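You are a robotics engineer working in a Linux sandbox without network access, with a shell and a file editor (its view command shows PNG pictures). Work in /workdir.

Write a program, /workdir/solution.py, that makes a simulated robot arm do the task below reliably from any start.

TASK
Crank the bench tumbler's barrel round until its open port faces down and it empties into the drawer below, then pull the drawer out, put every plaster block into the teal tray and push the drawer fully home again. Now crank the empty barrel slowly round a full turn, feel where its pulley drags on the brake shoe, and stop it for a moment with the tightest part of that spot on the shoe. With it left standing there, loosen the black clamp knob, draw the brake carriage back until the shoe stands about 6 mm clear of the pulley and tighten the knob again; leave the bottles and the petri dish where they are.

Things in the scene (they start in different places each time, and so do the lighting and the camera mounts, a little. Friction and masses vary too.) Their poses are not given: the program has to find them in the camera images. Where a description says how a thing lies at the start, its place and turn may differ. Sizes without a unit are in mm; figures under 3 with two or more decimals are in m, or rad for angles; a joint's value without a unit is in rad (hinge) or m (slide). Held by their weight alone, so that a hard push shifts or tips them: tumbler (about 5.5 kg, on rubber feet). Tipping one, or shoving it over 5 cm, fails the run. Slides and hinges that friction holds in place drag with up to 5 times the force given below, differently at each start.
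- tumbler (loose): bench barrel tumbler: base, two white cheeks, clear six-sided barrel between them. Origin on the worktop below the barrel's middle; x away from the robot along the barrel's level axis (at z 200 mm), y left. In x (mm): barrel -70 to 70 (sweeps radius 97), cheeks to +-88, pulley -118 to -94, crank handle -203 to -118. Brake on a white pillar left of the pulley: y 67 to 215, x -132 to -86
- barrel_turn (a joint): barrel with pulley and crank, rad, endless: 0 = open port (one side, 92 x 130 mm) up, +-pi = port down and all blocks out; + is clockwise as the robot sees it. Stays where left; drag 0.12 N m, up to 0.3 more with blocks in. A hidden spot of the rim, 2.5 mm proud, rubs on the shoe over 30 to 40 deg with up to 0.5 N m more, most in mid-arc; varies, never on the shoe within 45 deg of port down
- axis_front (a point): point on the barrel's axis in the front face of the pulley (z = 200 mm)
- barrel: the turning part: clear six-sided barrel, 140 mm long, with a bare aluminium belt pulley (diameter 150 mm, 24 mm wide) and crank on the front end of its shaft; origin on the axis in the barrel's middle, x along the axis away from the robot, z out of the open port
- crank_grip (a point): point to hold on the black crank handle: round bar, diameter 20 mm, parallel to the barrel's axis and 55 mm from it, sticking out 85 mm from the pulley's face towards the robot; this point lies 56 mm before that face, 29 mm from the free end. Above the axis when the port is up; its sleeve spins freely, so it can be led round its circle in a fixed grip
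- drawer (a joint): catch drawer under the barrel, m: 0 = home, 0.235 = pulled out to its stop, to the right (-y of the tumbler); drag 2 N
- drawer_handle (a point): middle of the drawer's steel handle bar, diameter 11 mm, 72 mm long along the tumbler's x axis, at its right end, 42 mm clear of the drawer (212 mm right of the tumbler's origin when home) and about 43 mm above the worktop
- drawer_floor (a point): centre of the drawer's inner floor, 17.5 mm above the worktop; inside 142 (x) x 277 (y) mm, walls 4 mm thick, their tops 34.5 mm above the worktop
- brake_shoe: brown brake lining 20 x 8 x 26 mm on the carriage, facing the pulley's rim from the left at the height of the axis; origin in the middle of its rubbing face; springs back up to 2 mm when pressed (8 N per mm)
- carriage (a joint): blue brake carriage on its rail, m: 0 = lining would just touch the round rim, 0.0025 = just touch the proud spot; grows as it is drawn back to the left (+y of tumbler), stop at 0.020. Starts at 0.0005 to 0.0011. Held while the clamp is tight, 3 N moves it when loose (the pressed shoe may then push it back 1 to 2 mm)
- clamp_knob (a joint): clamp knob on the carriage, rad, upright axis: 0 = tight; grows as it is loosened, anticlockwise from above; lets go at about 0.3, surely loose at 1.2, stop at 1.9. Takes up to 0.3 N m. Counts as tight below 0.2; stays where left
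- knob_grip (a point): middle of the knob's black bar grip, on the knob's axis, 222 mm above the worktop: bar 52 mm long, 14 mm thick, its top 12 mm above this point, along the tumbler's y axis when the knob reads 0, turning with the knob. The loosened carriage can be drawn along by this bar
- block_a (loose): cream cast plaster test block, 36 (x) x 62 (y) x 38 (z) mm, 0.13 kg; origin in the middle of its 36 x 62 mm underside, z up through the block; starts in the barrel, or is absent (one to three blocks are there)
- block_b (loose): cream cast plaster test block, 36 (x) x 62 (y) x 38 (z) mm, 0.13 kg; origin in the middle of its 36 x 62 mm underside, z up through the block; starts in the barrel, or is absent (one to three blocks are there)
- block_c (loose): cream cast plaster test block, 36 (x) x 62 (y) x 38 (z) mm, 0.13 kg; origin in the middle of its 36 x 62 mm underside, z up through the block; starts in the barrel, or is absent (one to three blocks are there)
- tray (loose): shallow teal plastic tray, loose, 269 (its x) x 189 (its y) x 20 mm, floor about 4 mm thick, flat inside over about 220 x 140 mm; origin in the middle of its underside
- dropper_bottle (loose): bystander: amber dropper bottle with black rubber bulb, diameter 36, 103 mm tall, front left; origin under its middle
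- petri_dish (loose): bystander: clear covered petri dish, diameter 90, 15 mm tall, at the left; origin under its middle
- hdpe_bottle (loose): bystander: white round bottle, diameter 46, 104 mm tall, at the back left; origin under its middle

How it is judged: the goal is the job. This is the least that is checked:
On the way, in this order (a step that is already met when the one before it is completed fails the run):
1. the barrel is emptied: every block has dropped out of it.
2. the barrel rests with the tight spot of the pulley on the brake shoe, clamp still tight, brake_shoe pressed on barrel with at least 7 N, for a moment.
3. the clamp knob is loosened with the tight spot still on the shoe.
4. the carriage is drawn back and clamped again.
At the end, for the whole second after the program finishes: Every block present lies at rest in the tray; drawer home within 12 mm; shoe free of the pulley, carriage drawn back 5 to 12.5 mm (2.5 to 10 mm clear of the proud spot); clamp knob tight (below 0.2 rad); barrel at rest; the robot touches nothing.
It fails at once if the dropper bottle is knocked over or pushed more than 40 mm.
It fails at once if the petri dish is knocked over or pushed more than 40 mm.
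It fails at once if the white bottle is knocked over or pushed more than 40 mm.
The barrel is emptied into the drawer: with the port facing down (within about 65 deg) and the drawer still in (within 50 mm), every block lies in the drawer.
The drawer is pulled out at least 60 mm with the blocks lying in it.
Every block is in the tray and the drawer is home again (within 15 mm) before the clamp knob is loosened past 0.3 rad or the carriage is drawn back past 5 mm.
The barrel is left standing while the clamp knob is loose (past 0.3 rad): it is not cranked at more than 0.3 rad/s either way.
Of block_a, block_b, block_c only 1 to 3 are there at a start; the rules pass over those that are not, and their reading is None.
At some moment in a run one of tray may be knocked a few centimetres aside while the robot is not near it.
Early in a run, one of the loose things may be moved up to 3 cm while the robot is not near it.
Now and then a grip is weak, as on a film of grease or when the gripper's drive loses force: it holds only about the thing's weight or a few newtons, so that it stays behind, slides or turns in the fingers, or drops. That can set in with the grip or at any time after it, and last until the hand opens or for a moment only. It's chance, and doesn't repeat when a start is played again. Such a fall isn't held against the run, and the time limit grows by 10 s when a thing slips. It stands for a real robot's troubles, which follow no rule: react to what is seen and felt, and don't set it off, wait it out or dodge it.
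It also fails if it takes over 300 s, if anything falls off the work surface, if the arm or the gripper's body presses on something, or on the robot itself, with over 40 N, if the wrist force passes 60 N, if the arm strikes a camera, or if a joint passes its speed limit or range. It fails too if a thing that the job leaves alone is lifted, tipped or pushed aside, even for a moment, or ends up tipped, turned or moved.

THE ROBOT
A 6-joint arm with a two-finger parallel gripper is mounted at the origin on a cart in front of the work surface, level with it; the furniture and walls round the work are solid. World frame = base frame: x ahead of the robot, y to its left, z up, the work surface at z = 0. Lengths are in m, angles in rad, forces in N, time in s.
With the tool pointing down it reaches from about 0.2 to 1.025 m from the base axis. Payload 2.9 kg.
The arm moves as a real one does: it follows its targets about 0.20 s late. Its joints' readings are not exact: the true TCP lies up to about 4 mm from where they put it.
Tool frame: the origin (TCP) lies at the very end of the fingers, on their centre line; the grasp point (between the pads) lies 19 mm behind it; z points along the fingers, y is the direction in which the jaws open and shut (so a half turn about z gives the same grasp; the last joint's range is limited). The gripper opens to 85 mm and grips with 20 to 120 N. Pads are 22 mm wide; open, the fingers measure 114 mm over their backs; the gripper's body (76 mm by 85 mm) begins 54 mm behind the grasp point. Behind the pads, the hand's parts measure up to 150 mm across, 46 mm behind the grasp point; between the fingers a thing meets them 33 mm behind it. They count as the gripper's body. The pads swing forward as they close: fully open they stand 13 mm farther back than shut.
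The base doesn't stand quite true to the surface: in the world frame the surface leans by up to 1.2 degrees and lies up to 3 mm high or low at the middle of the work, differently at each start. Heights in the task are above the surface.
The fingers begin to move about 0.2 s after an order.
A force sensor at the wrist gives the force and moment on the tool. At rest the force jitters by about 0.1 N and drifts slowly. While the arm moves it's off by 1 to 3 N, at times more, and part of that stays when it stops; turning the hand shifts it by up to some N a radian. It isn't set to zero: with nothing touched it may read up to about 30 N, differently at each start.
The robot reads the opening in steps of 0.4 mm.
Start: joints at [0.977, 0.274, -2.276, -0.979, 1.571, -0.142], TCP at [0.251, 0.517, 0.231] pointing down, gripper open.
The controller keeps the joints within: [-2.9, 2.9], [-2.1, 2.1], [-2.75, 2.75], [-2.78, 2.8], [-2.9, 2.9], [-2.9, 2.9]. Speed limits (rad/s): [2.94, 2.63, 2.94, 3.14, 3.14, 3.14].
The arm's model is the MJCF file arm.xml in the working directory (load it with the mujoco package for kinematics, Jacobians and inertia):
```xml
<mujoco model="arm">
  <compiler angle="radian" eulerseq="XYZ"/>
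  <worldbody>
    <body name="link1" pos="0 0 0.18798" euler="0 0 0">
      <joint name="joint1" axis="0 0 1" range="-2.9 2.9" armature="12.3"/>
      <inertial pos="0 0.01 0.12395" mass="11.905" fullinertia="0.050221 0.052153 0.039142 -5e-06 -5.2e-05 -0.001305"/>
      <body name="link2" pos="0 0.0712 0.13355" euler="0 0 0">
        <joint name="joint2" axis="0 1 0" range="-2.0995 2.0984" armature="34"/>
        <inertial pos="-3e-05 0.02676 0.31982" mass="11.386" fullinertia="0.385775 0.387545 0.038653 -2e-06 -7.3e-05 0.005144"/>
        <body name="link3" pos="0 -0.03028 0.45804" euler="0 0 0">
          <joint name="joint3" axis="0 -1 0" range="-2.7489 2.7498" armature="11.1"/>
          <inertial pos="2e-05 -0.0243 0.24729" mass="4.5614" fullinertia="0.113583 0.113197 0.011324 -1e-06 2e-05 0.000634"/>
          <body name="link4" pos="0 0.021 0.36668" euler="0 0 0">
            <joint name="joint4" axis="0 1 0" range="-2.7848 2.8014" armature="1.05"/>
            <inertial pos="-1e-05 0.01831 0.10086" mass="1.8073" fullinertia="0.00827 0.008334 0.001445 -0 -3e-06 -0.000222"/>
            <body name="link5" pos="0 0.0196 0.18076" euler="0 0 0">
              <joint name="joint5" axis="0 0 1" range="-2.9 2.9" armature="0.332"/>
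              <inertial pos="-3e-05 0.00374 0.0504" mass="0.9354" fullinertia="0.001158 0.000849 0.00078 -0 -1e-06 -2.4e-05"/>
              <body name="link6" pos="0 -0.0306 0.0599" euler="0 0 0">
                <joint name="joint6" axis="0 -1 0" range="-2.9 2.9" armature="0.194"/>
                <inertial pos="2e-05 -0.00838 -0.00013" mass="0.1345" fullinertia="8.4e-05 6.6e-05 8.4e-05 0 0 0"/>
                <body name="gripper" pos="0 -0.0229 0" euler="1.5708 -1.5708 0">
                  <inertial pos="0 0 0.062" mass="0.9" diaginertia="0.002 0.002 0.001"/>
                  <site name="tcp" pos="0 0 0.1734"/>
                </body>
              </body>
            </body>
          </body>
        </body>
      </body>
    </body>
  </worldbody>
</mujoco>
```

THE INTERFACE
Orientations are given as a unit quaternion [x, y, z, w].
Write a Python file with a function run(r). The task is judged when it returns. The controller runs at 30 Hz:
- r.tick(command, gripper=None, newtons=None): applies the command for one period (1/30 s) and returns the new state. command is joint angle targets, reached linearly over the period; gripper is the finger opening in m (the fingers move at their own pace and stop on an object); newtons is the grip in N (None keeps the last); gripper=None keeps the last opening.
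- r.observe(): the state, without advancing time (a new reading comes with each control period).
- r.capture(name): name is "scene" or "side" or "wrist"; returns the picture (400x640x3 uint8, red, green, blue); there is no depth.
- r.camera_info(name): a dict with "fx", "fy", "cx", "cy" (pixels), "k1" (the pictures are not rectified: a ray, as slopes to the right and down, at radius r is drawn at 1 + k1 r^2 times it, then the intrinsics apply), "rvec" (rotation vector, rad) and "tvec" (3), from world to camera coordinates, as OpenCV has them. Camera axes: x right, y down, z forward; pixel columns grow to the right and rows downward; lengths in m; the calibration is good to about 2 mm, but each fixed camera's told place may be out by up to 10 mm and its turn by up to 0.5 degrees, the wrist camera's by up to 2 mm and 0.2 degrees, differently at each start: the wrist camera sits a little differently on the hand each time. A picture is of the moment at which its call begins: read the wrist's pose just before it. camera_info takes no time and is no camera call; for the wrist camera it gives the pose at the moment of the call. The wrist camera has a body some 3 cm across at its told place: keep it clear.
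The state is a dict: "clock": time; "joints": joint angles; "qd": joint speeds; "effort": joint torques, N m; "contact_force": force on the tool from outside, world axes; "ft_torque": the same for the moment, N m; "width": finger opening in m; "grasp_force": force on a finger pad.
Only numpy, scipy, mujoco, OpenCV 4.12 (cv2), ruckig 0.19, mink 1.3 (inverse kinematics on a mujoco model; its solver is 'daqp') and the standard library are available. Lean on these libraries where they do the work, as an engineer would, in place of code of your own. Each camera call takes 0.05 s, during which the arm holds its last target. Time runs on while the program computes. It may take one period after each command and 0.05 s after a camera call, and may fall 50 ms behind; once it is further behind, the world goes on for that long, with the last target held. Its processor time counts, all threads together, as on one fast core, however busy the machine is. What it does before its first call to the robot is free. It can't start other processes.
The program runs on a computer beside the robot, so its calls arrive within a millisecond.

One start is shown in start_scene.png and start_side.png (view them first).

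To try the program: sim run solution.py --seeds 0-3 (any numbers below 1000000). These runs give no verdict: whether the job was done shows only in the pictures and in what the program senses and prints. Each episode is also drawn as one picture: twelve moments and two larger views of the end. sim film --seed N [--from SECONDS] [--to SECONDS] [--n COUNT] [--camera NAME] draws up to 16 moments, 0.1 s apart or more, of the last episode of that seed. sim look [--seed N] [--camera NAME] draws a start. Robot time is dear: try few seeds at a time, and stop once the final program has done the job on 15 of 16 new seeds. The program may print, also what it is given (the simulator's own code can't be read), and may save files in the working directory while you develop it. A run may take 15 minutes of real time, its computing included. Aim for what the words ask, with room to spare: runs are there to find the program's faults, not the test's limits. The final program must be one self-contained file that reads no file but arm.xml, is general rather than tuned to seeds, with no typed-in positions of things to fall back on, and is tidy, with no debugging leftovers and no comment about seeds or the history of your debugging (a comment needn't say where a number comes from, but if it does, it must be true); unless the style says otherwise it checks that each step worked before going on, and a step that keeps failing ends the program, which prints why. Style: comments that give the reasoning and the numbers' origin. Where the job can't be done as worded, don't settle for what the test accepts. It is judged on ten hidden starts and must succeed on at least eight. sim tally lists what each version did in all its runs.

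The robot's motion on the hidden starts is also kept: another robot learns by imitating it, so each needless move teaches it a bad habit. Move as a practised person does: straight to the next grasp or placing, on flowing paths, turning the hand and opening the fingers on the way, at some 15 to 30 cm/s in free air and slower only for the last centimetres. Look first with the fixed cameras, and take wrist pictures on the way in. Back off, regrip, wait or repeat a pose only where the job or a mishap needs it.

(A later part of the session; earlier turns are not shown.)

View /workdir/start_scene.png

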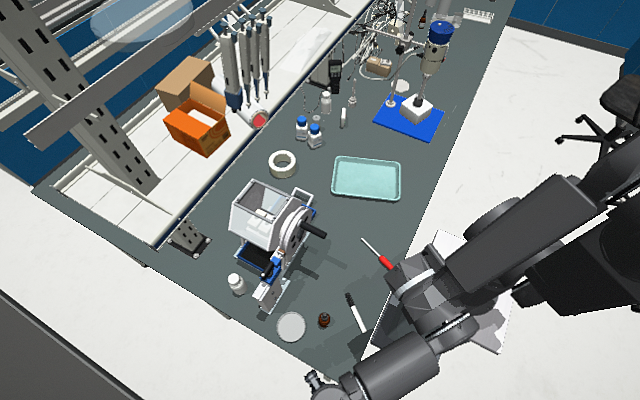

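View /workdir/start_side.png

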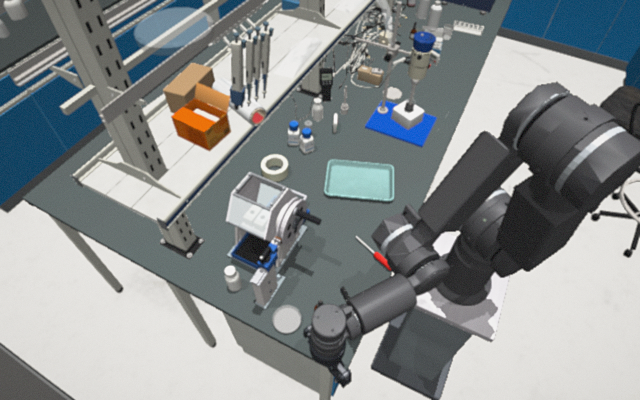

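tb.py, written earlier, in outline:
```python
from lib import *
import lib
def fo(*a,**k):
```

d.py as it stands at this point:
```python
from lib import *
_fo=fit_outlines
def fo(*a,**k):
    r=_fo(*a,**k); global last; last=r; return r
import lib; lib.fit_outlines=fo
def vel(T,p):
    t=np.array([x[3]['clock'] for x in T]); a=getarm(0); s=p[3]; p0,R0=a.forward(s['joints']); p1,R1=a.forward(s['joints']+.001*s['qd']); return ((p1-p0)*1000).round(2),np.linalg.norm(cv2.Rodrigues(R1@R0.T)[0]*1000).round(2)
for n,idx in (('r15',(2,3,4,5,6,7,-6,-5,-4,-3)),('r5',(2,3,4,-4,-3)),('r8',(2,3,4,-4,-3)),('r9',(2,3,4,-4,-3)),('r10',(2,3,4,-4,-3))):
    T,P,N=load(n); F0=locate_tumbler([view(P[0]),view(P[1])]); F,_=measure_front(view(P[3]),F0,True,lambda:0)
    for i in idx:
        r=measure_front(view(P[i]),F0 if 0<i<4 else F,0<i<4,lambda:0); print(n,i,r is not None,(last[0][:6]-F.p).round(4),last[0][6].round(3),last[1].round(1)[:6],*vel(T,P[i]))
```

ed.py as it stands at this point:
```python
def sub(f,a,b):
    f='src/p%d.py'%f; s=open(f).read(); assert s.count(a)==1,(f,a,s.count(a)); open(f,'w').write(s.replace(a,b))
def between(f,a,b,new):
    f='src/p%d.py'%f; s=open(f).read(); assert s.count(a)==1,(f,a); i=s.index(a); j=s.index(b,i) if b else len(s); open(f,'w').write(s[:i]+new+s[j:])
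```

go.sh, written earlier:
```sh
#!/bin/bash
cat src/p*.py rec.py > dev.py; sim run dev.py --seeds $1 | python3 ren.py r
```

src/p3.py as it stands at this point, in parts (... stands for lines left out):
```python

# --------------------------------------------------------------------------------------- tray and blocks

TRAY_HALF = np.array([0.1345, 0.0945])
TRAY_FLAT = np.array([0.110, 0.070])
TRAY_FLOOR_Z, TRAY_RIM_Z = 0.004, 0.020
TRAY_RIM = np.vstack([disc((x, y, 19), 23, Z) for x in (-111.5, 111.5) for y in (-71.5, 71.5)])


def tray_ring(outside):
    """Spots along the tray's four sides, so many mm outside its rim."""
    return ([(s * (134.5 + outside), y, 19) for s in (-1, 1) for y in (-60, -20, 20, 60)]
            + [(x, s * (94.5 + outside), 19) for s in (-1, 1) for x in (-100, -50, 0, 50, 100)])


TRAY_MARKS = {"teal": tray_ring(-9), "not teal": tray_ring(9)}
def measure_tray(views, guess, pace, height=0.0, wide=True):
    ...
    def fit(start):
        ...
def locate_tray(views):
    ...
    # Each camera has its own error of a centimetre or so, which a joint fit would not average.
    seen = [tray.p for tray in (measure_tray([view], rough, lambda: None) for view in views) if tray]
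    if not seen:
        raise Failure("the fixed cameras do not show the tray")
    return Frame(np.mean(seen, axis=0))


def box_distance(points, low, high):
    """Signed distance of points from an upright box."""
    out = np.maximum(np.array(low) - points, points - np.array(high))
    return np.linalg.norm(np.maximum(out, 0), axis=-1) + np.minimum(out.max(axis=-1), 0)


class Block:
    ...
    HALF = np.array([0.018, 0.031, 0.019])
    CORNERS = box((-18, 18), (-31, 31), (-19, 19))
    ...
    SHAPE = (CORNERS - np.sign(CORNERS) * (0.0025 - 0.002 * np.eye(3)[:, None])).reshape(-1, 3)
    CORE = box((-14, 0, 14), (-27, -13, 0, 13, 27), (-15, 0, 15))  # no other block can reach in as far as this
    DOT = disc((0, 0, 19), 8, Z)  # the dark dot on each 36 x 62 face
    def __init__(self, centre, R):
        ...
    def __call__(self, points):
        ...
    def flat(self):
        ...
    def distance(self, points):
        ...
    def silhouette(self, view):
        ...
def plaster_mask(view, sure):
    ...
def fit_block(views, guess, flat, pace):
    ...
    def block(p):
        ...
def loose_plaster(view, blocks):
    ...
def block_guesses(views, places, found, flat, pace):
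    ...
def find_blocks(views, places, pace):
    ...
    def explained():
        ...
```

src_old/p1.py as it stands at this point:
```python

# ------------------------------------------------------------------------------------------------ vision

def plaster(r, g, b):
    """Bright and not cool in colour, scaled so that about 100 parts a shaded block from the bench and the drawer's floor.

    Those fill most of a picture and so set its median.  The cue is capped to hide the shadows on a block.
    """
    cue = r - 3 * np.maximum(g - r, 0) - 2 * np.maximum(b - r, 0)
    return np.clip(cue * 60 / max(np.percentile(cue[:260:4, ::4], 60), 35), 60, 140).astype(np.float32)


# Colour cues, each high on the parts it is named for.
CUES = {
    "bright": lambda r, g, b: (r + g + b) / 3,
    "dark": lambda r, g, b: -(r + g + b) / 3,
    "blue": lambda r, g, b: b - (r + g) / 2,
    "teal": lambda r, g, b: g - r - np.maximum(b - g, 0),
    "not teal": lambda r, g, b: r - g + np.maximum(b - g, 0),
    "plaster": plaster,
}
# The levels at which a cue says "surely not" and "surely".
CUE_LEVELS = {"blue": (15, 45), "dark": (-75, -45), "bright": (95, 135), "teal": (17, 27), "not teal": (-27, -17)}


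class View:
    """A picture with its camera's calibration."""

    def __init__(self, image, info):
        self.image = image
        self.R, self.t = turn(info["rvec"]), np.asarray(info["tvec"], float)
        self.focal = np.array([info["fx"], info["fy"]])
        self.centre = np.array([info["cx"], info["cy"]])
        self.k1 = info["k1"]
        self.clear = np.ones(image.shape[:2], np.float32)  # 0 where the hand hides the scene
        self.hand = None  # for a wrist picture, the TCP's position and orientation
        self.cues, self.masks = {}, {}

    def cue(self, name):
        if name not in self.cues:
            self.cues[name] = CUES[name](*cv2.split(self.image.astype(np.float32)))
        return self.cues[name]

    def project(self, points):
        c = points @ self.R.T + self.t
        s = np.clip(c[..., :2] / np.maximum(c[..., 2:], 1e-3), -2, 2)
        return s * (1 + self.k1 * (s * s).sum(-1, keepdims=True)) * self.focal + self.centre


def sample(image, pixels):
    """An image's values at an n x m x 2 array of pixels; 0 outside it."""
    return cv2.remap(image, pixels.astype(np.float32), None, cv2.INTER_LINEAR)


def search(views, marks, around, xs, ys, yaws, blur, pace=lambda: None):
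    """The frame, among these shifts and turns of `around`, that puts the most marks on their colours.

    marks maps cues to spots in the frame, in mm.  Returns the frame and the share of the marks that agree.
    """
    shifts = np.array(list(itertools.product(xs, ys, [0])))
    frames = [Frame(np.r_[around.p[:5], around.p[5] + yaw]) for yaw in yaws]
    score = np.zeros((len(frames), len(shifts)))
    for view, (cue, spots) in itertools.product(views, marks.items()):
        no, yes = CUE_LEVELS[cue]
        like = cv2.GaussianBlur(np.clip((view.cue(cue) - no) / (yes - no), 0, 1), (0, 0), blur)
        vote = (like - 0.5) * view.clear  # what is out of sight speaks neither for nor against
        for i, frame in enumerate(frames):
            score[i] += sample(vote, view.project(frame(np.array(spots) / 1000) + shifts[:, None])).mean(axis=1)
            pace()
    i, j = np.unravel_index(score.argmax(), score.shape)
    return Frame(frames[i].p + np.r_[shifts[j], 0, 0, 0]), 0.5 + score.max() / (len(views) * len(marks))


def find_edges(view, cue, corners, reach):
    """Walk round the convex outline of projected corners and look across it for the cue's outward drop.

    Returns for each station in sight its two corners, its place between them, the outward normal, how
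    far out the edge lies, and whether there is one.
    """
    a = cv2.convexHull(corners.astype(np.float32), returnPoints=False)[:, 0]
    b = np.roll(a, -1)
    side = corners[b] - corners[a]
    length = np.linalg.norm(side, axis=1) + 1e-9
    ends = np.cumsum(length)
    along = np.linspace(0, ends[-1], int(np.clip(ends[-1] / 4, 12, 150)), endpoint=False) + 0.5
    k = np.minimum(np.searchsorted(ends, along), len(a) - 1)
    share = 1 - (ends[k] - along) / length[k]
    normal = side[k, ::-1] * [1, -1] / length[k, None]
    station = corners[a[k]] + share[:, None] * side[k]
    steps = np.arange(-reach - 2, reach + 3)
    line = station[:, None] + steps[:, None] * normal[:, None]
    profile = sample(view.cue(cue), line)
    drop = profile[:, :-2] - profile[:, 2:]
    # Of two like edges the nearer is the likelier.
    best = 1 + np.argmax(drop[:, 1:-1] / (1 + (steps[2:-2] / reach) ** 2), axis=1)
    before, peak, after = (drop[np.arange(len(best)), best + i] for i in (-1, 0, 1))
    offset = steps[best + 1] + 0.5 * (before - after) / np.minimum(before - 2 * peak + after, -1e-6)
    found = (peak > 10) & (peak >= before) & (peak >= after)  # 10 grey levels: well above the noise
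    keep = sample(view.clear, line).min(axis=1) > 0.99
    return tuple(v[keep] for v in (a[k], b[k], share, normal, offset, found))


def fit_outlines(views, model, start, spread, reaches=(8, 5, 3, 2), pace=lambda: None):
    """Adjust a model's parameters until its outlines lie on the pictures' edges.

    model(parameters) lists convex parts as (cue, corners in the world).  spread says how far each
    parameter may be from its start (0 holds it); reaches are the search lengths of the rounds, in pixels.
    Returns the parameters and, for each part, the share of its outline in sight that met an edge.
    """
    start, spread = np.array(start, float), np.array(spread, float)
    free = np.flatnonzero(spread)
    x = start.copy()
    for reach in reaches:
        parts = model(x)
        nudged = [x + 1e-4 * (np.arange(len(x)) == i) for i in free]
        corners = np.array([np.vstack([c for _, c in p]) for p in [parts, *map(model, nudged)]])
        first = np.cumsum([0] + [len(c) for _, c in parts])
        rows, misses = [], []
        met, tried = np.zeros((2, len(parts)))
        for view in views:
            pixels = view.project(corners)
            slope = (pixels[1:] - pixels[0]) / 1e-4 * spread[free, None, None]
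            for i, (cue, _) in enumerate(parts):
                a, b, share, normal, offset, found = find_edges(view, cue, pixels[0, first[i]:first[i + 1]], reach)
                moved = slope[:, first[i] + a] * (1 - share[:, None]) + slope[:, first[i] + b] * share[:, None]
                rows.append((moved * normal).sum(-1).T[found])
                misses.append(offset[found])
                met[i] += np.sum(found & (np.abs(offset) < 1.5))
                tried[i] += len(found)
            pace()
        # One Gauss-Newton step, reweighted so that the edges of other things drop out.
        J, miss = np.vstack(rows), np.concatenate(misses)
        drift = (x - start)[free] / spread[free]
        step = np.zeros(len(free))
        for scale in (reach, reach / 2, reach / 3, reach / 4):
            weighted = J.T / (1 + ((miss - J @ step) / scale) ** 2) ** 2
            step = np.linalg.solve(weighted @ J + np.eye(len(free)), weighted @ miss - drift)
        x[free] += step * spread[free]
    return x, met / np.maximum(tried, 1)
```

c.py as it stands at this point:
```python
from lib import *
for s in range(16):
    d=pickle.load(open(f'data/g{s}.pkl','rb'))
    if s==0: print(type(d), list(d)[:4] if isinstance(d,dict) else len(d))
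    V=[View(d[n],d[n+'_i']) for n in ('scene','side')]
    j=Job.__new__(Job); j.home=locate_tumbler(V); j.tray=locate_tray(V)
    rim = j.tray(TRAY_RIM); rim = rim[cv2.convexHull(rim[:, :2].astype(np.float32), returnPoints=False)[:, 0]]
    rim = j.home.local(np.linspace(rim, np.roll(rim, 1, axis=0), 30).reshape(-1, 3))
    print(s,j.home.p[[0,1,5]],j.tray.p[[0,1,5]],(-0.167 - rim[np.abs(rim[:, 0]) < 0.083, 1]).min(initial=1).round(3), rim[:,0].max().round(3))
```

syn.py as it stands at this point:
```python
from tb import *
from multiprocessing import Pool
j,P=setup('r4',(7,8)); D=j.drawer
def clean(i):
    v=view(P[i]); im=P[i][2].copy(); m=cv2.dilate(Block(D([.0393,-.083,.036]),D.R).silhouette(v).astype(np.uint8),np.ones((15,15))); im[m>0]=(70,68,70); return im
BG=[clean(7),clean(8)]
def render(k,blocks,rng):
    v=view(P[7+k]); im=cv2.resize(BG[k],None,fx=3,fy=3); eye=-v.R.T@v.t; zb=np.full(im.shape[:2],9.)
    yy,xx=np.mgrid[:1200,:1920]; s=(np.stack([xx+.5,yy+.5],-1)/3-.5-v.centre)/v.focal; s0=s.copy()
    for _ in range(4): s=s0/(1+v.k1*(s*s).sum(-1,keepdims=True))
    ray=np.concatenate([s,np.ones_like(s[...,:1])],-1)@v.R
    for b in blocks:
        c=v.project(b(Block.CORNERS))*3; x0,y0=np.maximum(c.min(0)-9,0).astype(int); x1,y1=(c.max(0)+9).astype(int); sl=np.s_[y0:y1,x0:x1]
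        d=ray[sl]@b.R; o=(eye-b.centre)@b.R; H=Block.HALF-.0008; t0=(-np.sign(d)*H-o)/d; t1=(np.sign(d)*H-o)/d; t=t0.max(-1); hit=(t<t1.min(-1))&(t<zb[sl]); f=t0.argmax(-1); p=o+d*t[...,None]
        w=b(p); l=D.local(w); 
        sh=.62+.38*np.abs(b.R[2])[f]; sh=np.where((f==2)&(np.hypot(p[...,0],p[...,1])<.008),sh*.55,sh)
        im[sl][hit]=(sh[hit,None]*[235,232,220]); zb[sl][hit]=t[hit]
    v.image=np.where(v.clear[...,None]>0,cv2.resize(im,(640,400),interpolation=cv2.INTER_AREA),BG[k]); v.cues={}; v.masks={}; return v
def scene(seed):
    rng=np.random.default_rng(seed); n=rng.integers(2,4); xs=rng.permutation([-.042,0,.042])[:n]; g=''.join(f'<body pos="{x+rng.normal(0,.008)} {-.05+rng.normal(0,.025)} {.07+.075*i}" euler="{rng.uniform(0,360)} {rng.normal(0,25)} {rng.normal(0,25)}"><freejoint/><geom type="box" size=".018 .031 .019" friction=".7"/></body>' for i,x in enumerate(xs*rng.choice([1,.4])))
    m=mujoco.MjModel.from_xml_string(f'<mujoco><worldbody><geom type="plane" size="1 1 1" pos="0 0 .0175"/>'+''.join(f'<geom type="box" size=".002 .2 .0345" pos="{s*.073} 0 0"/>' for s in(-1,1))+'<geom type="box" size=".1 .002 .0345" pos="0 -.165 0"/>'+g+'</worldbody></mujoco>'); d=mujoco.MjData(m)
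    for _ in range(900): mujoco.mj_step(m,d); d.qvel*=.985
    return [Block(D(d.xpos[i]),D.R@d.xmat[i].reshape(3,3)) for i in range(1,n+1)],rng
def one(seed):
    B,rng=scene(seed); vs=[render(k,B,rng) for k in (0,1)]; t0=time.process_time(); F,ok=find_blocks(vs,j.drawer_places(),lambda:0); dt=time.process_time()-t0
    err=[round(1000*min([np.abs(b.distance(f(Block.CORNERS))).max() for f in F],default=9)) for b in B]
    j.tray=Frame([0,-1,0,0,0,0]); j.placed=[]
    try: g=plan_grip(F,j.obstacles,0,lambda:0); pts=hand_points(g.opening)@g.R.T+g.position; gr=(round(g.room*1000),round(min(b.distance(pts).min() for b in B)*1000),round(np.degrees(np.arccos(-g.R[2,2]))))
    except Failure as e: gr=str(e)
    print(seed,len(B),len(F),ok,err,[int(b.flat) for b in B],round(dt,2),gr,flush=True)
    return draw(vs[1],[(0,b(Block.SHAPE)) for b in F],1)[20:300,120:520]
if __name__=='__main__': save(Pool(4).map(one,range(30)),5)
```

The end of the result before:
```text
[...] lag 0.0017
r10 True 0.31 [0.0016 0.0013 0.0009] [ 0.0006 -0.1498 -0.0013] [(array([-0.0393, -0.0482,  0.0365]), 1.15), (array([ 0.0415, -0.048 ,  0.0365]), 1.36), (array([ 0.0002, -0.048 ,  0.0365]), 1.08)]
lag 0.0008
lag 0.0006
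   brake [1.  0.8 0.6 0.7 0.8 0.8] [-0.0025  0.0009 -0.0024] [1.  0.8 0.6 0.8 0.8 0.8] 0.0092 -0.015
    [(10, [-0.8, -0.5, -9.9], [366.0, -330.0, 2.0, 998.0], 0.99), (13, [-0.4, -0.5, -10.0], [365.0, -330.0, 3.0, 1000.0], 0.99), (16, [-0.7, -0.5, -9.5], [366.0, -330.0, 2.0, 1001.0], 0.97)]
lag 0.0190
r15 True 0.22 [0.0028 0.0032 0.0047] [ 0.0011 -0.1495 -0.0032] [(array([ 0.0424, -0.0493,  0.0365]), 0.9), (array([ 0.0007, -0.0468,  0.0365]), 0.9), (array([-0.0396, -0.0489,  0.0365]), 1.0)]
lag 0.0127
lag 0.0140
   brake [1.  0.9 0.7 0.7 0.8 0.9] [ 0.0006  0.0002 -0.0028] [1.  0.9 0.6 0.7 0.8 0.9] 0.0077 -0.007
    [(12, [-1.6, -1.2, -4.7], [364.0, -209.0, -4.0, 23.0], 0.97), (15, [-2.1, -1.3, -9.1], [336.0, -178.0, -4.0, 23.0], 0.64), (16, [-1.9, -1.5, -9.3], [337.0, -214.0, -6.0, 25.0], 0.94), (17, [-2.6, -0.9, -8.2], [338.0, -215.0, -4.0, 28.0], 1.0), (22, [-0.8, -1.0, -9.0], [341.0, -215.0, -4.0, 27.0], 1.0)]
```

```bash
cd /workdir && cat > d.py <<'E'
from tb import *
ims=[]
for n,i0,i in (('r7',9,12),('r15',12,15)):
    j,P=setup(n,SETS[n]); j.tray=Frame(np.r_[j.ground(j.tray.origin),j.home.p[3:5],j.tray.p[5]]); j.see_tray([view(P[i0])],True); print(j.tray.p)
    v=view(P[i]); h=measure_held(v,Block(np.array([0,0,-.012]),np.diag([1.,-1,-1])),lambda:0); v.clear[Block(v.hand[0]+v.hand[1]@h.centre,v.hand[1]@h.R).silhouette(v)]=0
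    near = np.arange(-0.08, 0.081, 0.008); s,sh=search([v], TRAY_MARKS, j.tray, near, near, np.radians(np.arange(-42, 43, 7)), 2); print('search',s.p,sh)
    for st in (j.tray,s):
        p,met=fit_outlines([v], lambda p: [("teal", Frame(p)(TRAY_RIM))], st.p,[0.01, 0.01, .002, 0, 0, 0.05], (20, 14, 9, 6, 4, 2)); print(p,met,sample(v.cue('teal')*v.clear,v.project(Frame(p)(np.array([tray_ring(-9)])/1000))).astype(int))
        w=copy.copy(v); w.image=np.dstack([np.clip(v.cue('teal')*6+30,0,255)]*2+[v.clear*100]).astype(np.uint8)
        ims.append(draw(w,[(0,Frame(p)(TRAY_RIM))],1)); 
    ims.append(draw(v,[(0,s(TRAY_RIM))],1))
save(ims,3)
E
python3 d.py
```

View /workdir/v.png

```text
lag 0.0020
[ 0.3898 -0.2518 -0.0018  0.0079 -0.0142  1.8911]
search [ 0.3818 -0.2598 -0.0018  0.0079 -0.0142  1.8911] 0.6325571872293949
[ 0.3896 -0.2521 -0.0019  0.0079 -0.0142  1.8914] [0.7719] [[25 24 20  0 16 16 17 16  0  0  0  0  0  0  0  0 16 14]]
[ 0.3896 -0.2521 -0.0019  0.0079 -0.0142  1.8914] [0.7719] [[25 24 20  0 16 16 17 16  0  0  0  0  0  0  0  0 16 14]]
lag 0.0190
[ 0.3645 -0.2092 -0.0029  0.0081 -0.0079  0.0226]
search [ 0.3405 -0.1692 -0.0029  0.0081 -0.0079 -0.0996] 0.6324730850756168
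[ 0.3629 -0.214  -0.003   0.0081 -0.0079  0.0326] [0.3667] [[ 0  0  0  0 11 12  8  6  0  0  0  0  0  0 27 21  0  0]]
[ 0.3361 -0.1771 -0.0029  0.0081 -0.0079  0.0227] [0.6538] [[ 0  0  0  0 25 25  0  0  0  0 32 31 32  0  0  0  0  0]]
```

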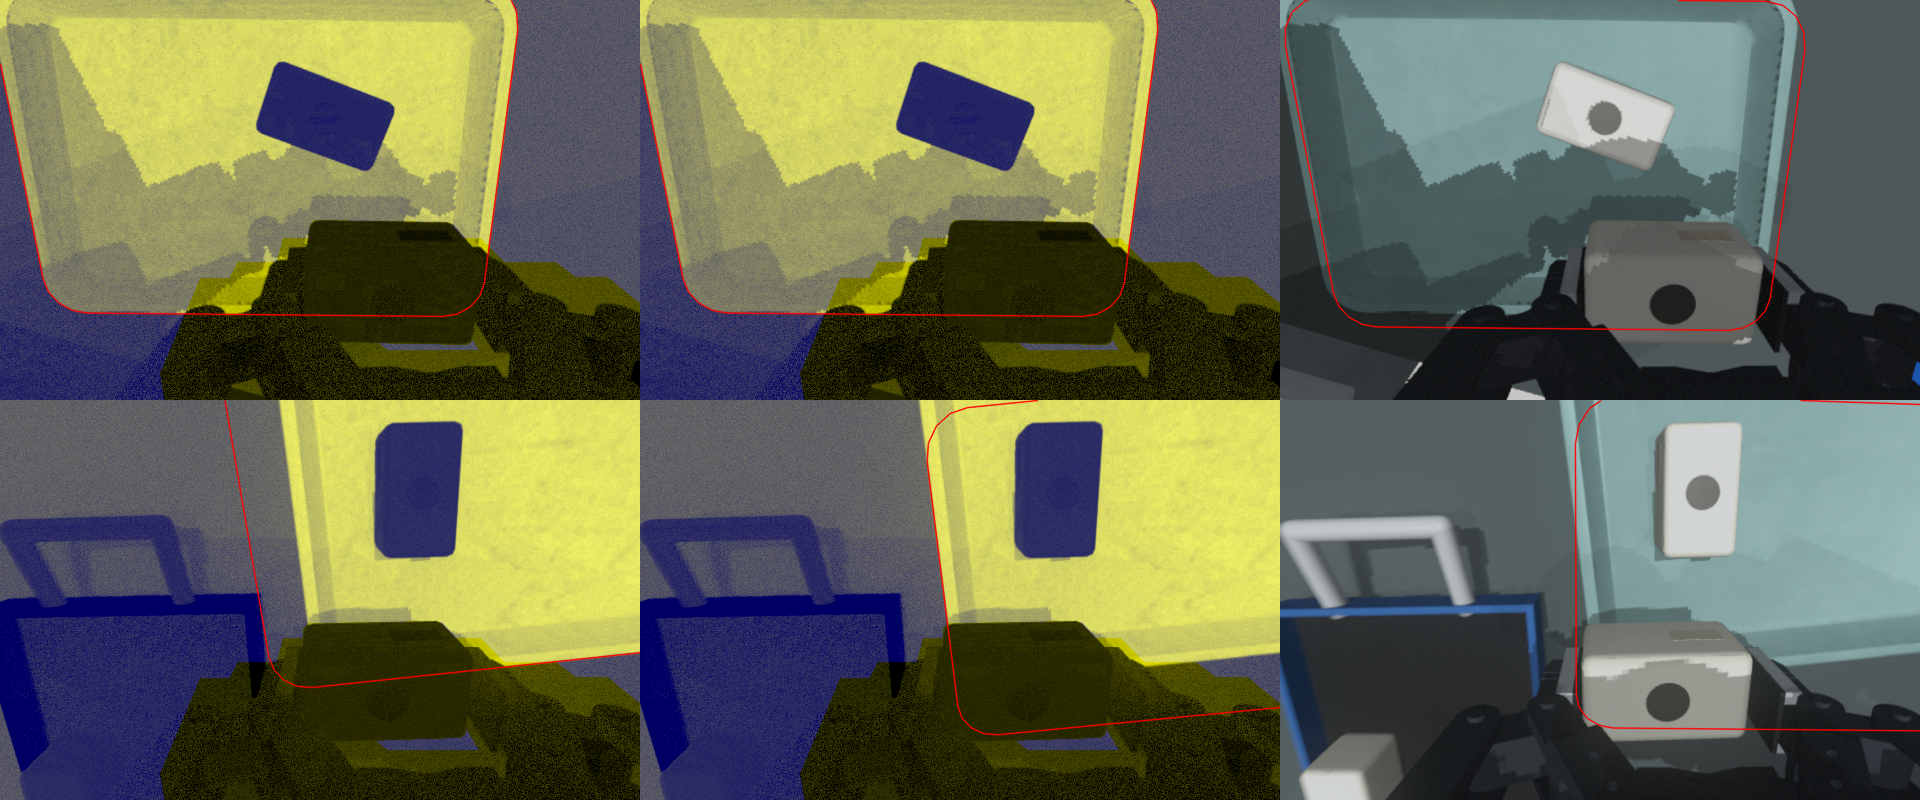

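```bash
cd /workdir && python3 - <<'E'
from ed import *
between(3,'def tray_ring(','def box_distance','''def search_tray(views, around, reach, yaws, step, pace):
    """The frame, within `reach` of `around` and turned by one of the yaws, whose rectangle covers the most teal."""
    ticks = np.arange(-reach - 0.14, reach + 0.14, step)
    grid = np.dstack([*np.meshgrid(ticks, ticks), np.full((len(ticks),) * 2, TRAY_RIM_Z)])
    votes = [vote(view, "teal", 2) for view in views]
    options = []
    for yaw in yaws:
        frame = Frame(around.p + [0, 0, 0, 0, 0, yaw])
        plan = sum(sample(votes, view.project(frame(grid))) for view, votes in zip(views, votes))
        score = cv2.boxFilter(plan, -1, (2 * TRAY_HALF / step).round().astype(int), normalize=False,
                              borderType=cv2.BORDER_CONSTANT)
        score -= 30 * np.linalg.norm(grid[..., :2], axis=-1) + 5 * abs(yaw) * (reach < 0.2)  # of equals, the nearest
        best = np.unravel_index(score.argmax(), score.shape)
        options.append((score[best], Frame(np.r_[frame(grid[best] * [1, 1, 0]), frame.p[3:]])))
        pace()
    return max(options, key=lambda option: option[0])[1]


def measure_tray(views, guess, pace, height=0.0, wide=True):
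    """The tray's frame, or None; `height` is how far the guess's height may be out.

    Unless its whole outline is met close to the guess, a wide search covers a knock or a push by the drawer.
    """
    def fit(start):
        p, met = fit_outlines(views, lambda p: [("teal", Frame(p)(TRAY_RIM))], start.p,
                              [0.01, 0.01, height, 0, 0, 0.05], (20, 14, 9, 6, 4, 2), pace)
        inside = Frame(p)(np.linspace(0.92 * TRAY_RIM, 0.92 * np.roll(TRAY_RIM, 16, axis=0), 5))
        teal = np.concatenate([sample(vote(view, "teal", 1), view.project(inside)) for view in views])
        return met[0] * (np.sum(teal > 0) > max(20, 2 * np.sum(teal < 0))), Frame(p)

    fits = [fit(guess)]
    if wide and fits[0][0] < 0.85:
        fits.append(fit(search_tray(views, guess, 0.1, np.radians(np.arange(-48, 49, 6)), 0.004, pace)))
    met, tray = max(fits, key=lambda result: result[0])
    return tray if met > (0.5 if wide else 0.75) else None


def locate_tray(views):
    """Search the bench in front of the robot in the fixed cameras' pictures."""
    rough = search_tray(views, Frame([0.5, 0, 0, 0, 0, 0]), 0.5, np.radians(np.arange(0, 180, 10)), 0.008, lambda: None)
    # Each camera has its own error of a centimetre or so, which a joint fit would not average.
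    seen = [tray.p for tray in (measure_tray([view], rough, lambda: None) for view in views) if tray]
    if not seen:
        raise Failure("the fixed cameras do not show the tray")
    return Frame(np.mean(seen, axis=0))


''')
sub(3,'TRAY_RIM = np.vstack([disc((x, y, 19), 23, Z) for x in (-111.5, 111.5) for y in (-71.5, 71.5)])','TRAY_RIM = np.vstack([disc((x * 111.5, y * 71.5, 19), 23, Z) for x, y in ((1, 1), (-1, 1), (-1, -1), (1, -1))])')
sub(3,'''        score -= 30 * np.linalg.norm(grid[..., :2], axis=-1) + 5 * abs(yaw) * (reach < 0.2)  # of equals, the nearest
''','''        score -= 30 * np.linalg.norm(grid[..., :2], axis=-1)  # of equals, the nearest
''')
sub(1,'''    "teal": lambda r, g, b: g - r - np.maximum(b - g, 0),
    "not teal": lambda r, g, b: r - g + np.maximum(b - g, 0),
''','''    "teal": lambda r, g, b: 250 * (g - r - np.maximum(b - g, 0)) / (g + 50),  # much the same in light and shade
''')
sub(1,'"teal": (17, 27), "not teal": (-27, -17)}','"teal": (21, 29)}')
sub(1,'''def search(views''','''def vote(view, cue, blur):
    """Per pixel, 0.5 where the cue surely holds and -0.5 where it surely does not; what is hidden abstains."""
    no, yes = CUE_LEVELS[cue]
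    return (cv2.GaussianBlur(np.clip((view.cue(cue) - no) / (yes - no), 0, 1), (0, 0), blur) - 0.5) * view.clear


def search(views''')
between(1,'''        no, yes = CUE_LEVELS[cue]
        like =''','''            pace()
    i, j''','''        votes = vote(view, cue, blur)
        for i, frame in enumerate(frames):
            score[i] += sample(votes, view.project(frame(np.array(spots) / 1000) + shifts[:, None])).mean(axis=1)
''')
E
cat > d.py <<'E'
from tb import *
def stats(v,t):
    g=np.array(list(itertools.product(np.arange(-.2,.2,.005),np.arange(-.16,.16,.005),[.019])))[None]; px=v.project(t(g)); c=sample(cv2.GaussianBlur(v.cue('teal'),(0,0),1),px)[0]; ok=(sample(v.clear,px)[0]>.99)
    d=box_distance(g[0],np.r_[-TRAY_HALF,-1],np.r_[TRAY_HALF,1]); i=ok&(d<-.015)&(c>10); o=ok&(d>.02)
    return np.percentile(c[i],[10,50]).round().tolist() if i.sum() else 0,np.percentile(c[o],[50,90]).round().tolist()
for s in range(16):
    d=pickle.load(open(f'data/g{s}.pkl','rb')); V=[View(d[n],d[n+'_i']) for n in ('scene','side')]; t0=time.process_time(); t=locate_tray(V); print(s,t.p[[0,1,5]],round(time.process_time()-t0,2),last[1],[stats(v,t) for v in V])
rng=np.random.default_rng(0)
for n,idx in SETS.items():
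    j,P=setup(n,idx); t=Frame(np.r_[j.ground(j.tray.origin),j.home.p[3:5],j.tray.p[5]])
    for i in range(idx[0],len(P)-4):
        if P[i][0]!='wrist' or P[i][3]['grasp_force']<5: continue
        v=view(P[i]); h=measure_held(v,Block(np.array([0,0,-.012]),np.diag([1.,-1,-1])),lambda:0); v.clear[Block(v.hand[0]+v.hand[1]@h.centre,v.hand[1]@h.R).silhouette(v)]=0
        t2=measure_tray([v],t,lambda:0,.002); m=last[1]
        if t2 is None: print(n,i,None); continue
        t=t2; e=[]
        for k in range(8):
            t0=time.process_time(); r=measure_tray([v],Frame(t.p+np.r_[rng.uniform(-.05,.05,2),0,0,0,rng.uniform(-.3,.3)]),lambda:0,.002); e.append(r and round(1000*np.linalg.norm(r(TRAY_RIM)-t(TRAY_RIM),axis=1).max()))
        print(n,i,t.p[[0,1,2,5]],m,stats(v,t),e,round(time.process_time()-t0,2))
E
python3 d.py | grep -v lag
```

```text
Traceback (most recent call last):
  File "/workdir/d.py", line 7, in <module>
    d=pickle.load(open(f'data/g{s}.pkl','rb')); V=[View(d[n],d[n+'_i']) for n in ('scene','side')]; t0=time.process_time(); t=locate_tray(V); print(s,t.p[[0,1,5]],round(time.process_time()-t0,2),last[1],[stats(v,t) for v in V])
                                                                                                                                                                                                   ^^^^
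NameError: name 'last' is not defined. Did you mean: 'list'?
```

```bash
cd /workdir && sed -i 's/last\[1\]/tb.last[1]/g; 1a import tb' d.py && python3 d.py | grep -v lag
```

```text
0 [ 0.4556 -0.2835  2.9698] 0.18 [1.] [([43.0, 44.0], [19.0, 20.0]), ([40.0, 41.0], [14.0, 16.0])]
1 [ 0.461  -0.2316  2.9574] 0.18 [1.] [([40.0, 41.0], [14.0, 18.0]), ([36.0, 37.0], [10.0, 13.0])]
2 [ 0.3754 -0.2963  0.0194] 0.18 [1.] [([42.0, 43.0], [16.0, 18.0]), ([40.0, 42.0], [13.0, 15.0])]
3 [ 0.3664 -0.2614  1.6166] 0.18 [0.8542] [([43.0, 45.0], [15.0, 19.0]), ([38.0, 40.0], [9.0, 12.0])]
4 [ 0.4783 -0.3047  1.976 ] 0.15 [1.] [([42.0, 43.0], [16.0, 17.0]), ([39.0, 40.0], [13.0, 14.0])]
5 [ 0.4209 -0.2302  2.9217] 0.25 [0.9804] [([42.0, 43.0], [16.0, 18.0]), ([35.0, 37.0], [9.0, 11.0])]
6 [ 0.423  -0.2946 -0.0213] 0.23 [1.] [([41.0, 43.0], [13.0, 17.0]), ([39.0, 40.0], [11.0, 14.0])]
7 [ 0.4198 -0.2549  1.8954] 0.17 [1.] [([42.0, 44.0], [16.0, 18.0]), ([40.0, 42.0], [12.0, 15.0])]
8 [ 0.4038 -0.3031  2.663 ] 0.17 [1.] [([37.0, 39.0], [14.0, 15.0]), ([35.0, 36.0], [10.0, 12.0])]
9 [ 0.395  -0.1651  1.0168] 0.19 [1.] [([44.0, 45.0], [16.0, 18.0]), ([37.0, 40.0], [10.0, 12.0])]
10 [ 0.3852 -0.2876  1.2345] 0.16 [1.] [([38.0, 39.0], [13.0, 16.0]), ([34.0, 36.0], [11.0, 13.0])]
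11 [ 0.4521 -0.2677  2.0541] 0.15 [1.] [([38.0, 41.0], [14.0, 15.0]), ([36.0, 38.0], [9.0, 13.0])]
12 [ 0.3961 -0.2453  2.4719] 0.2 [0.898] [([43.0, 45.0], [19.0, 20.0]), ([41.0, 43.0], [13.0, 16.0])]
13 [ 0.4158 -0.273   0.5586] 0.23 [1.] [([43.0, 45.0], [16.0, 19.0]), ([40.0, 41.0], [11.0, 14.0])]
14 [ 0.3867 -0.3072  1.3848] 0.18 [1.] [([41.0, 43.0], [16.0, 20.0]), ([37.0, 38.0], [11.0, 13.0])]
15 [ 0.3575 -0.199   0.0251] 0.17 [0.9057] [([43.0, 45.0], [16.0, 19.0]), ([41.0, 43.0], [11.0, 15.0])]
r1 12 [ 0.4565 -0.2389  0.0057  2.8682] [0.5714] ([30.0, 31.0], [12.0, 16.0]) [1, 1, 1, 1, 1, 0, 1, 0] 0.11
r2 12 None
r4 9 [ 0.5009 -0.3128  0.0071  1.9916] [1.] ([36.0, 37.0], [13.0, 18.0]) [1, 1, 2, 2, 0, 2, 2, 2] 0.15
r5 9 [ 0.3992 -0.2813 -0.0046  2.4574] [0.9149] ([33.0, 35.0], [18.0, 18.0]) [0, 0, 0, 0, 0, 0, 0, 0] 0.08
r5 12 [ 0.4055 -0.2857 -0.0049  2.4467] [0.9054] ([34.0, 35.0], [17.0, 19.0]) [0, 0, 0, 0, 0, 0, 0, 0] 0.1
r5 15 [ 0.4049 -0.2826 -0.0052  2.4462] [0.9524] ([33.0, 35.0], [16.0, 18.0]) [0, 0, 0, 0, 0, 0, 0, 0] 0.13
r6 10 [ 0.394  -0.3093  0.0055 -0.4298] [0.9545] ([39.0, 40.0], [17.0, 20.0]) [0, 0, 0, 0, 0, 0, 0, 0] 0.02
r6 15 [ 0.3938 -0.3095  0.0062 -0.4298] [0.9744] ([39.0, 40.0], [17.0, 19.0]) [0, 0, 0, 0, 0, 0, 0, 0] 0.02
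r7 9 [ 0.39   -0.2518 -0.0015  1.891 ] [0.9785] ([34.0, 36.0], [17.0, 18.0]) [0, 0, 0, 0, 0, 0, 0, 0] 0.09
r7 12 [ 0.3897 -0.2521 -0.0016  1.8917] [0.9643] ([33.0, 36.0], [15.0, 17.0]) [0, 0, 0, 0, 1, 0, 0, 0] 0.08
r7 13 [ 0.39   -0.2525 -0.0019  1.8895] [1.] ([35.0, 36.0], [16.0, 17.0]) [0, 0, 0, 0, 0, 0, 0, 0] 0.02
r7 14 [ 0.3897 -0.2522 -0.0016  1.8918] [0.9828] ([33.0, 36.0], [15.0, 17.0]) [0, 0, 0, 0, 0, 0, 0, 0] 0.08
r8 10 [ 0.4038 -0.2891  0.0033  2.675 ] [0.9773] ([29.0, 31.0], [13.0, 14.0]) [0, 0, 0, 0, 0, 0, 0, 0] 0.13
r8 13 [ 0.4036 -0.2895  0.0038  2.6756] [0.9877] ([30.0, 32.0], [13.0, 14.0]) [0, 0, 0, 0, 0, 0, 0, 0] 0.09
r9 9 [ 0.3978 -0.1798  0.0059  1.0029] [0.8906] ([36.0, 37.0], [20.0, 21.0]) [0, 0, 0, 0, 0, 0, 0, 1] 0.12
r10 10 [ 0.3659 -0.3302  0.0033  0.9971] [0.9756] ([34.0, 35.0], [16.0, 18.0]) [0, 0, 1, 1, 0, 0, 0, 0] 0.12
r10 13 [ 0.3653 -0.3295  0.0033  1.0001] [1.] ([34.0, 35.0], [18.0, 19.0]) [0, 0, 0, 0, 0, 0, 0, 0] 0.1
r10 16 [ 0.3658 -0.3295  0.0023  1.0016] [1.] ([34.0, 35.0], [13.0, 16.0]) [0, 0, 0, 0, 0, 0, 0, 0] 0.1
r15 12 [ 0.3647 -0.2093 -0.0025  0.0237] [0.9722] ([35.0, 37.0], [14.0, 19.0]) [0, 0, 0, 0, 0, 0, 0, 0] 0.02
r15 15 [ 0.3371 -0.2151 -0.0027  0.0252] [1.] ([35.0, 36.0], [16.0, 20.0]) [0, 0, 0, 0, 34, 0, 1, 0] 0.1
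r15 16 [ 0.3376 -0.2143 -0.0059  0.0244] [0.9158] ([35.0, 36.0], [14.0, 20.0]) [0, 1, 0, 0, 1, 0, 0, 0] 0.02
r15 17 [ 0.3388 -0.2152 -0.0027  0.0268] [0.9863] ([34.0, 37.0], [17.0, 20.0]) [0, 0, 0, 0, 0, 0, 1, 0] 0.08
r15 22 [ 0.3406 -0.2151 -0.003   0.0269] [1.] ([34.0, 37.0], [16.0, 19.0]) [34, 48, 12, 16, 5, 1, 7, 29] 0.02
```

```bash
cd /workdir && sed -i "s/setup('r4',(7,8))/setup('r4',(5,7,8))/" syn.py && python3 syn.py | sort -n | awk '{printf "%s; ", $0} NR%3==0{print ""}'; time ./go.sh 11,12,13,15
```

```text
0 3 3 True [1, 5, 0] [1, 0, 1] 0.57 (9, 8, 3); lag 0.0008; 1 2 2 False [3, 1] [1, 1] 0.9 (9, 9, 0); 
2 3 3 True [1, 3, 1] [1, 1, 1] 0.37 (8, 8, 0); 3 3 3 False [3, 1, 3] [1, 1, 1] 1.3 (9, 10, 0); 4 3 3 True [1, 1, 1] [1, 1, 1] 0.25 (9, 10, 0); 
5 3 3 False [1, 3, 3] [1, 1, 0] 2.56 (9, 10, 0); 6 2 2 True [0, 3] [1, 1] 0.16 (9, 8, 0); 7 3 2 False [1, 1, 46] [1, 1, 1] 0.93 (9, -2, 0); 
8 3 3 True [1, 1, 1] [1, 1, 1] 0.24 (9, 10, 0); 9 2 1 False [1, 78] [1, 0] 0.49 (9, 9, 0); 10 3 3 True [1, 1, 1] [1, 1, 1] 0.71 (9, 10, 0); 
11 2 2 True [8, 2] [1, 1] 0.63 (9, 8, 3); 12 3 3 True [1, 1, 1] [1, 1, 1] 0.37 (8, 10, 0); 13 3 3 True [0, 3, 4] [1, 0, 0] 0.86 (9, 10, 1); 
14 2 2 True [1, 3] [1, 1] 0.19 (9, 8, 0); 15 3 3 True [1, 1, 2] [1, 1, 1] 0.75 (9, 9, 3); 16 3 3 True [1, 0, 1] [1, 1, 1] 0.58 (9, 10, 0); 
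17 3 3 True [0, 1, 1] [1, 1, 1] 0.24 (9, 10, 0); 18 3 3 True [1, 1, 1] [1, 1, 1] 0.4 (9, 10, 0); 19 3 3 False [2, 1, 1] [1, 1, 1] 1.09 (9, 7, 0); 
20 3 3 True [1, 1, 1] [1, 0, 1] 0.97 (9, 10, 0); 21 2 2 True [1, 1] [1, 1] 0.26 (9, 8, 0); 22 3 3 True [1, 3, 1] [1, 1, 1] 0.54 (8, 7, 0); 
23 2 2 True [1, 1] [1, 1] 0.25 (9, 10, 0); 24 2 2 True [1, 1] [1, 1] 0.44 (9, 9, 0); 25 3 3 True [1, 1, 1] [1, 1, 1] 0.32 (9, 10, 0); 
26 3 3 False [12, 1, 2] [1, 1, 0] 1.64 (9, 9, 33); 27 2 2 True [2, 2] [1, 1] 0.3 (9, 8, 0); 28 3 3 True [1, 5, 1] [1, 0, 1] 1.32 (9, 8, 4); 
29 3 3 True [1, 1, 0] [1, 1, 1] 0.39 (7, 10, 0); seed 11: ran (76.07 s, 0.2 s of it while the program computed)
  peaks (forces smoothed over 0.04 s; joint_speed as a share of its limit): {'wrist_N': 23.03, 'joint_speed': 0.54}
  printed:
    11.6 lag 0.0124
    11.6 barrel stands at 3.108, wanted 3.142
    20.1 3 block(s) in the drawer
    20.1 grip size 0.062 room 0.0090 head -0.06 [-0.0008 -0.0715  0.0365] [0. 0. 1.]
    23.8 tray moved [ 0.0005 -0.      0.0014  0.      0.     -0.0014]
    23.8 held (array([-0.0013,  0.0014,  0.0011]), array([-0.0082,  0.002 , -0.0015]))
    25.8 placed 1.43 [ 0.0118 -0.0123  0.0238] [0.0003 0.0008 0.0006]
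    26.5 refit 0.78 [0.0018 0.0024 0.    ]
    26.5 grip size 0.062 room 0.0090 head -0.06 [ 0.0432 -0.0486  0.0365] [0. 0. 1.]
    30.0 tray moved [ 0.0006  0.0008  0.0001  0.      0.     -0.0002]
    30.0 held (array([-0.0023,  0.0003,  0.0009]), array([ 0.0002, -0.0094,  0.0047]))
    32.0 placed 1.44 [-0.0606 -0.0124  0.0243] [ 0.0006 -0.0003  0.0011]
    32.6 refit 1.09 [-0.0007  0.0021  0.    ]
    32.6 grip size 0.062 room 0.0090 head -0.07 [-0.0415 -0.0427  0.0365] [0. 0. 1.]
    35.9 tray moved [-0.0006 -0.0008  0.0012  0.      0.     -0.0002]
    35.9 held (array([-0.0007,  0.0002,  0.0009]), array([-0.0096, -0.0039, -0.0049]))
    37.9 placed 1.43 [0.0483 0.0238 0.0228] [-0.     -0.0002 -0.0003]
    43.5 the drawer is -5.3 mm from home
    47.0 lag 0.0092
    62.1 the tight spot, at -100 deg, adds 12.9 N; 12.6 N on stopping
    64.5 lag 0.0000
    64.5 barrel stands at 10.815, wanted 10.827
    67.8 the carriage is at 0.8 mm, the knob at 0.00 rad
    74.8 the carriage is at 9.9 mm, the knob at -0.01 rad
    74.8 done
seed 12: ran (77.08 s, 0.19 s of it while the program computed)
  peaks (forces smoothed over 0.04 s; joint_speed as a share of its limit): {'wrist_N': 25.0, 'joint_speed': 0.56}
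  printed:
    11.6 lag 0.0007
    11.6 barrel stands at 3.092, wanted 3.142
    20.4 3 block(s) in the drawer
    20.4 grip size 0.062 room 0.0090 head -0.04 [ 0.0007 -0.0448  0.0365] [0. 0. 1.]
    24.2 tray moved [-0.0005 -0.0006  0.0009  0.      0.     -0.0111]
    24.2 held (array([-0.0014,  0.0008,  0.0013]), array([-0.0089,  0.0004, -0.0028]))
    26.2 placed 1.45 [-0.048  -0.0122  0.0222] [ 0.0002  0.0006 -0.0015]
    26.7 refit 1.31 [-0.001   0.0001  0.    ]
    26.7 grip size 0.062 room 0.0090 head -0.04 [-0.043  -0.0461  0.0365] [0. 0. 1.]
    30.3 tray moved [-0.0001  0.      0.0005  0.      0.      0.0035]
    30.3 held (array([-0.0003,  0.0003,  0.0012]), array([-0.0131, -0.0015, -0.0052]))
    32.3 placed 1.46 [-0.0118  0.0237  0.0215] [ 0.0001  0.0004 -0.0016]
    33.2 refit 1.37 [-0.0008  0.001   0.    ]
    33.2 grip size 0.062 room 0.0090 head -0.02 [ 0.0398 -0.0485  0.0365] [0. 0. 1.]
    36.8 tray moved [-0.0009  0.0007  0.0001  0.      0.      0.0002]
    36.8 held (array([-0.0003,  0.0001,  0.0019]), array([-0.0169, -0.0009,  0.0163]))
    38.8 placed 1.42 [ 0.0493 -0.0355  0.0222] [-0.0013  0.0004 -0.0008]
    45.0 the drawer is -4.5 mm from home
    48.6 lag 0.0000
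    64.5 the tight spot, at 62 deg, adds 8.9 N; 8.7 N on stopping
    66.0 lag 0.0013
    66.0 barrel stands at 7.349, wanted 7.325
    68.8 the carriage is at 0.8 mm, the knob at 0.00 rad
    75.8 the carriage is at 9.0 mm, the knob at -0.01 rad
    75.8 done
seed 13: ran (69.11 s, 0.11 s of it while the program computed)
  peaks (forces smoothed over 0.04 s; joint_speed as a share of its limit): {'wrist_N': 29.48, 'joint_speed': 0.57}
  printed:
    11.3 lag 0.0013
    11.3 barrel stands at 3.096, wanted 3.142
    19.8 2 block(s) in the drawer
    19.8 grip size 0.062 room 0.0090 head 0.05 [-0.0391 -0.0476  0.0365] [0. 0. 1.]
    23.5 tray moved [ 0.0006 -0.001   0.0002  0.      0.     -0.0009]
    23.5 held (array([-0.0018,  0.0016,  0.0007]), array([ 0.0036, -0.0193,  0.0043]))
    25.5 placed 1.40 [0.06   0.0116 0.024 ] [0.0001 0.0007 0.0005]
    26.3 refit 1.48 [-0.0006  0.0011  0.    ]
    26.3 grip size 0.062 room 0.0090 head 0.03 [ 0.0007 -0.0458  0.0365] [0. 0. 1.]
    30.0 tray moved [ 0.0004 -0.0006  0.001   0.      0.     -0.0015]
    30.0 held (array([-0.0014,  0.0005,  0.0012]), array([ 0.0037, -0.0252, -0.0003]))
    31.9 placed 1.43 [-0.0123 -0.0123  0.0218] [-0.0002 -0.0002 -0.0016]
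    37.4 the drawer is -2.1 mm from home
    41.0 lag 0.0008
    56.4 the tight spot, at 85 deg, adds 9.2 N; 8.5 N on stopping
    57.9 lag 0.0017
    57.9 barrel stands at 7.741, wanted 7.722
    60.8 the carriage is at 0.8 mm, the knob at 0.00 rad
    67.8 the carriage is at 9.5 mm, the knob at -0.02 rad
    67.8 done
seed 15: ran (76.17 s, 0.27 s of it while the program computed)
  peaks (forces smoothed over 0.04 s; joint_speed as a share of its limit): {'wrist_N': 23.53, 'joint_speed': 0.57}
  printed:
    11.4 lag 0.0146
    11.4 barrel stands at 3.120, wanted 3.142
    20.2 3 block(s) in the drawer
    20.8 refit 0.87 [0.0011 0.0023 0.    ]
    20.8 grip size 0.062 room 0.0090 head -0.06 [ 0.0436 -0.0466  0.0364] [0. 0. 1.]
    24.4 tray moved [ 0.0001 -0.002  -0.0004  0.      0.      0.0002]
    24.4 held (array([-0.002 , -0.0011,  0.0018]), array([ 0.0098, -0.0131, -0.0057]))
    26.3 placed 1.43 [ 0.0717 -0.0116  0.0213] [-0.0003 -0.0006 -0.0015]
    27.1 refit 0.90 [0.0012 0.0018 0.    ]
    27.1 grip size 0.062 room 0.0090 head -0.05 [ 0.002  -0.0458  0.0364] [0. 0. 1.]
    30.8 tray moved [-0.0022  0.0013  0.0005  0.      0.     -0.0026]
    30.8 held (array([-0.0024, -0.0002,  0.0016]), array([ 0.0061, -0.0155, -0.0101]))
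    32.8 placed 1.29 [0.0716 0.0491 0.025 ] [ 0.0008  0.0007 -0.    ]
    33.2 refit 0.93 [-0.0001  0.0021  0.    ]
    33.2 grip size 0.036 room 0.0058 head 1.54 [-0.0391 -0.0464  0.0365] [0. 0. 1.]
    36.8 tray moved [-0.0124 -0.0028  0.0013  0.      0.     -0.0003]
    36.8 held (array([-0.0015,  0.0003,  0.0017]), array([-0.0166,  0.0024,  0.0046]))
    38.7 placed 1.43 [-0.0036 -0.0111  0.0216] [-0.0032  0.0005 -0.0014]
    44.4 the drawer is 0.1 mm from home
    48.0 lag 0.0117
    63.4 the tight spot, at 81 deg, adds 8.3 N; 8.0 N on stopping
    65.0 lag 0.0146
    65.0 barrel stands at 7.679, wanted 7.660
    67.9 the carriage is at 0.8 mm, the knob at 0.00 rad
    74.9 the carriage is at 7.6 mm, the knob at -0.01 rad
    74.9 done
seed 11 drawn, picture: /workdir/pics/film_41_11.png
seed 12 drawn, picture: /workdir/pics/film_41_12.png
seed 13 drawn, picture: /workdir/pics/film_41_13.png
seed 15 drawn, picture: /workdir/pics/film_41_15.png
4 run

real	3m43.707s
user	0m0.088s
sys	0m0.020s
```

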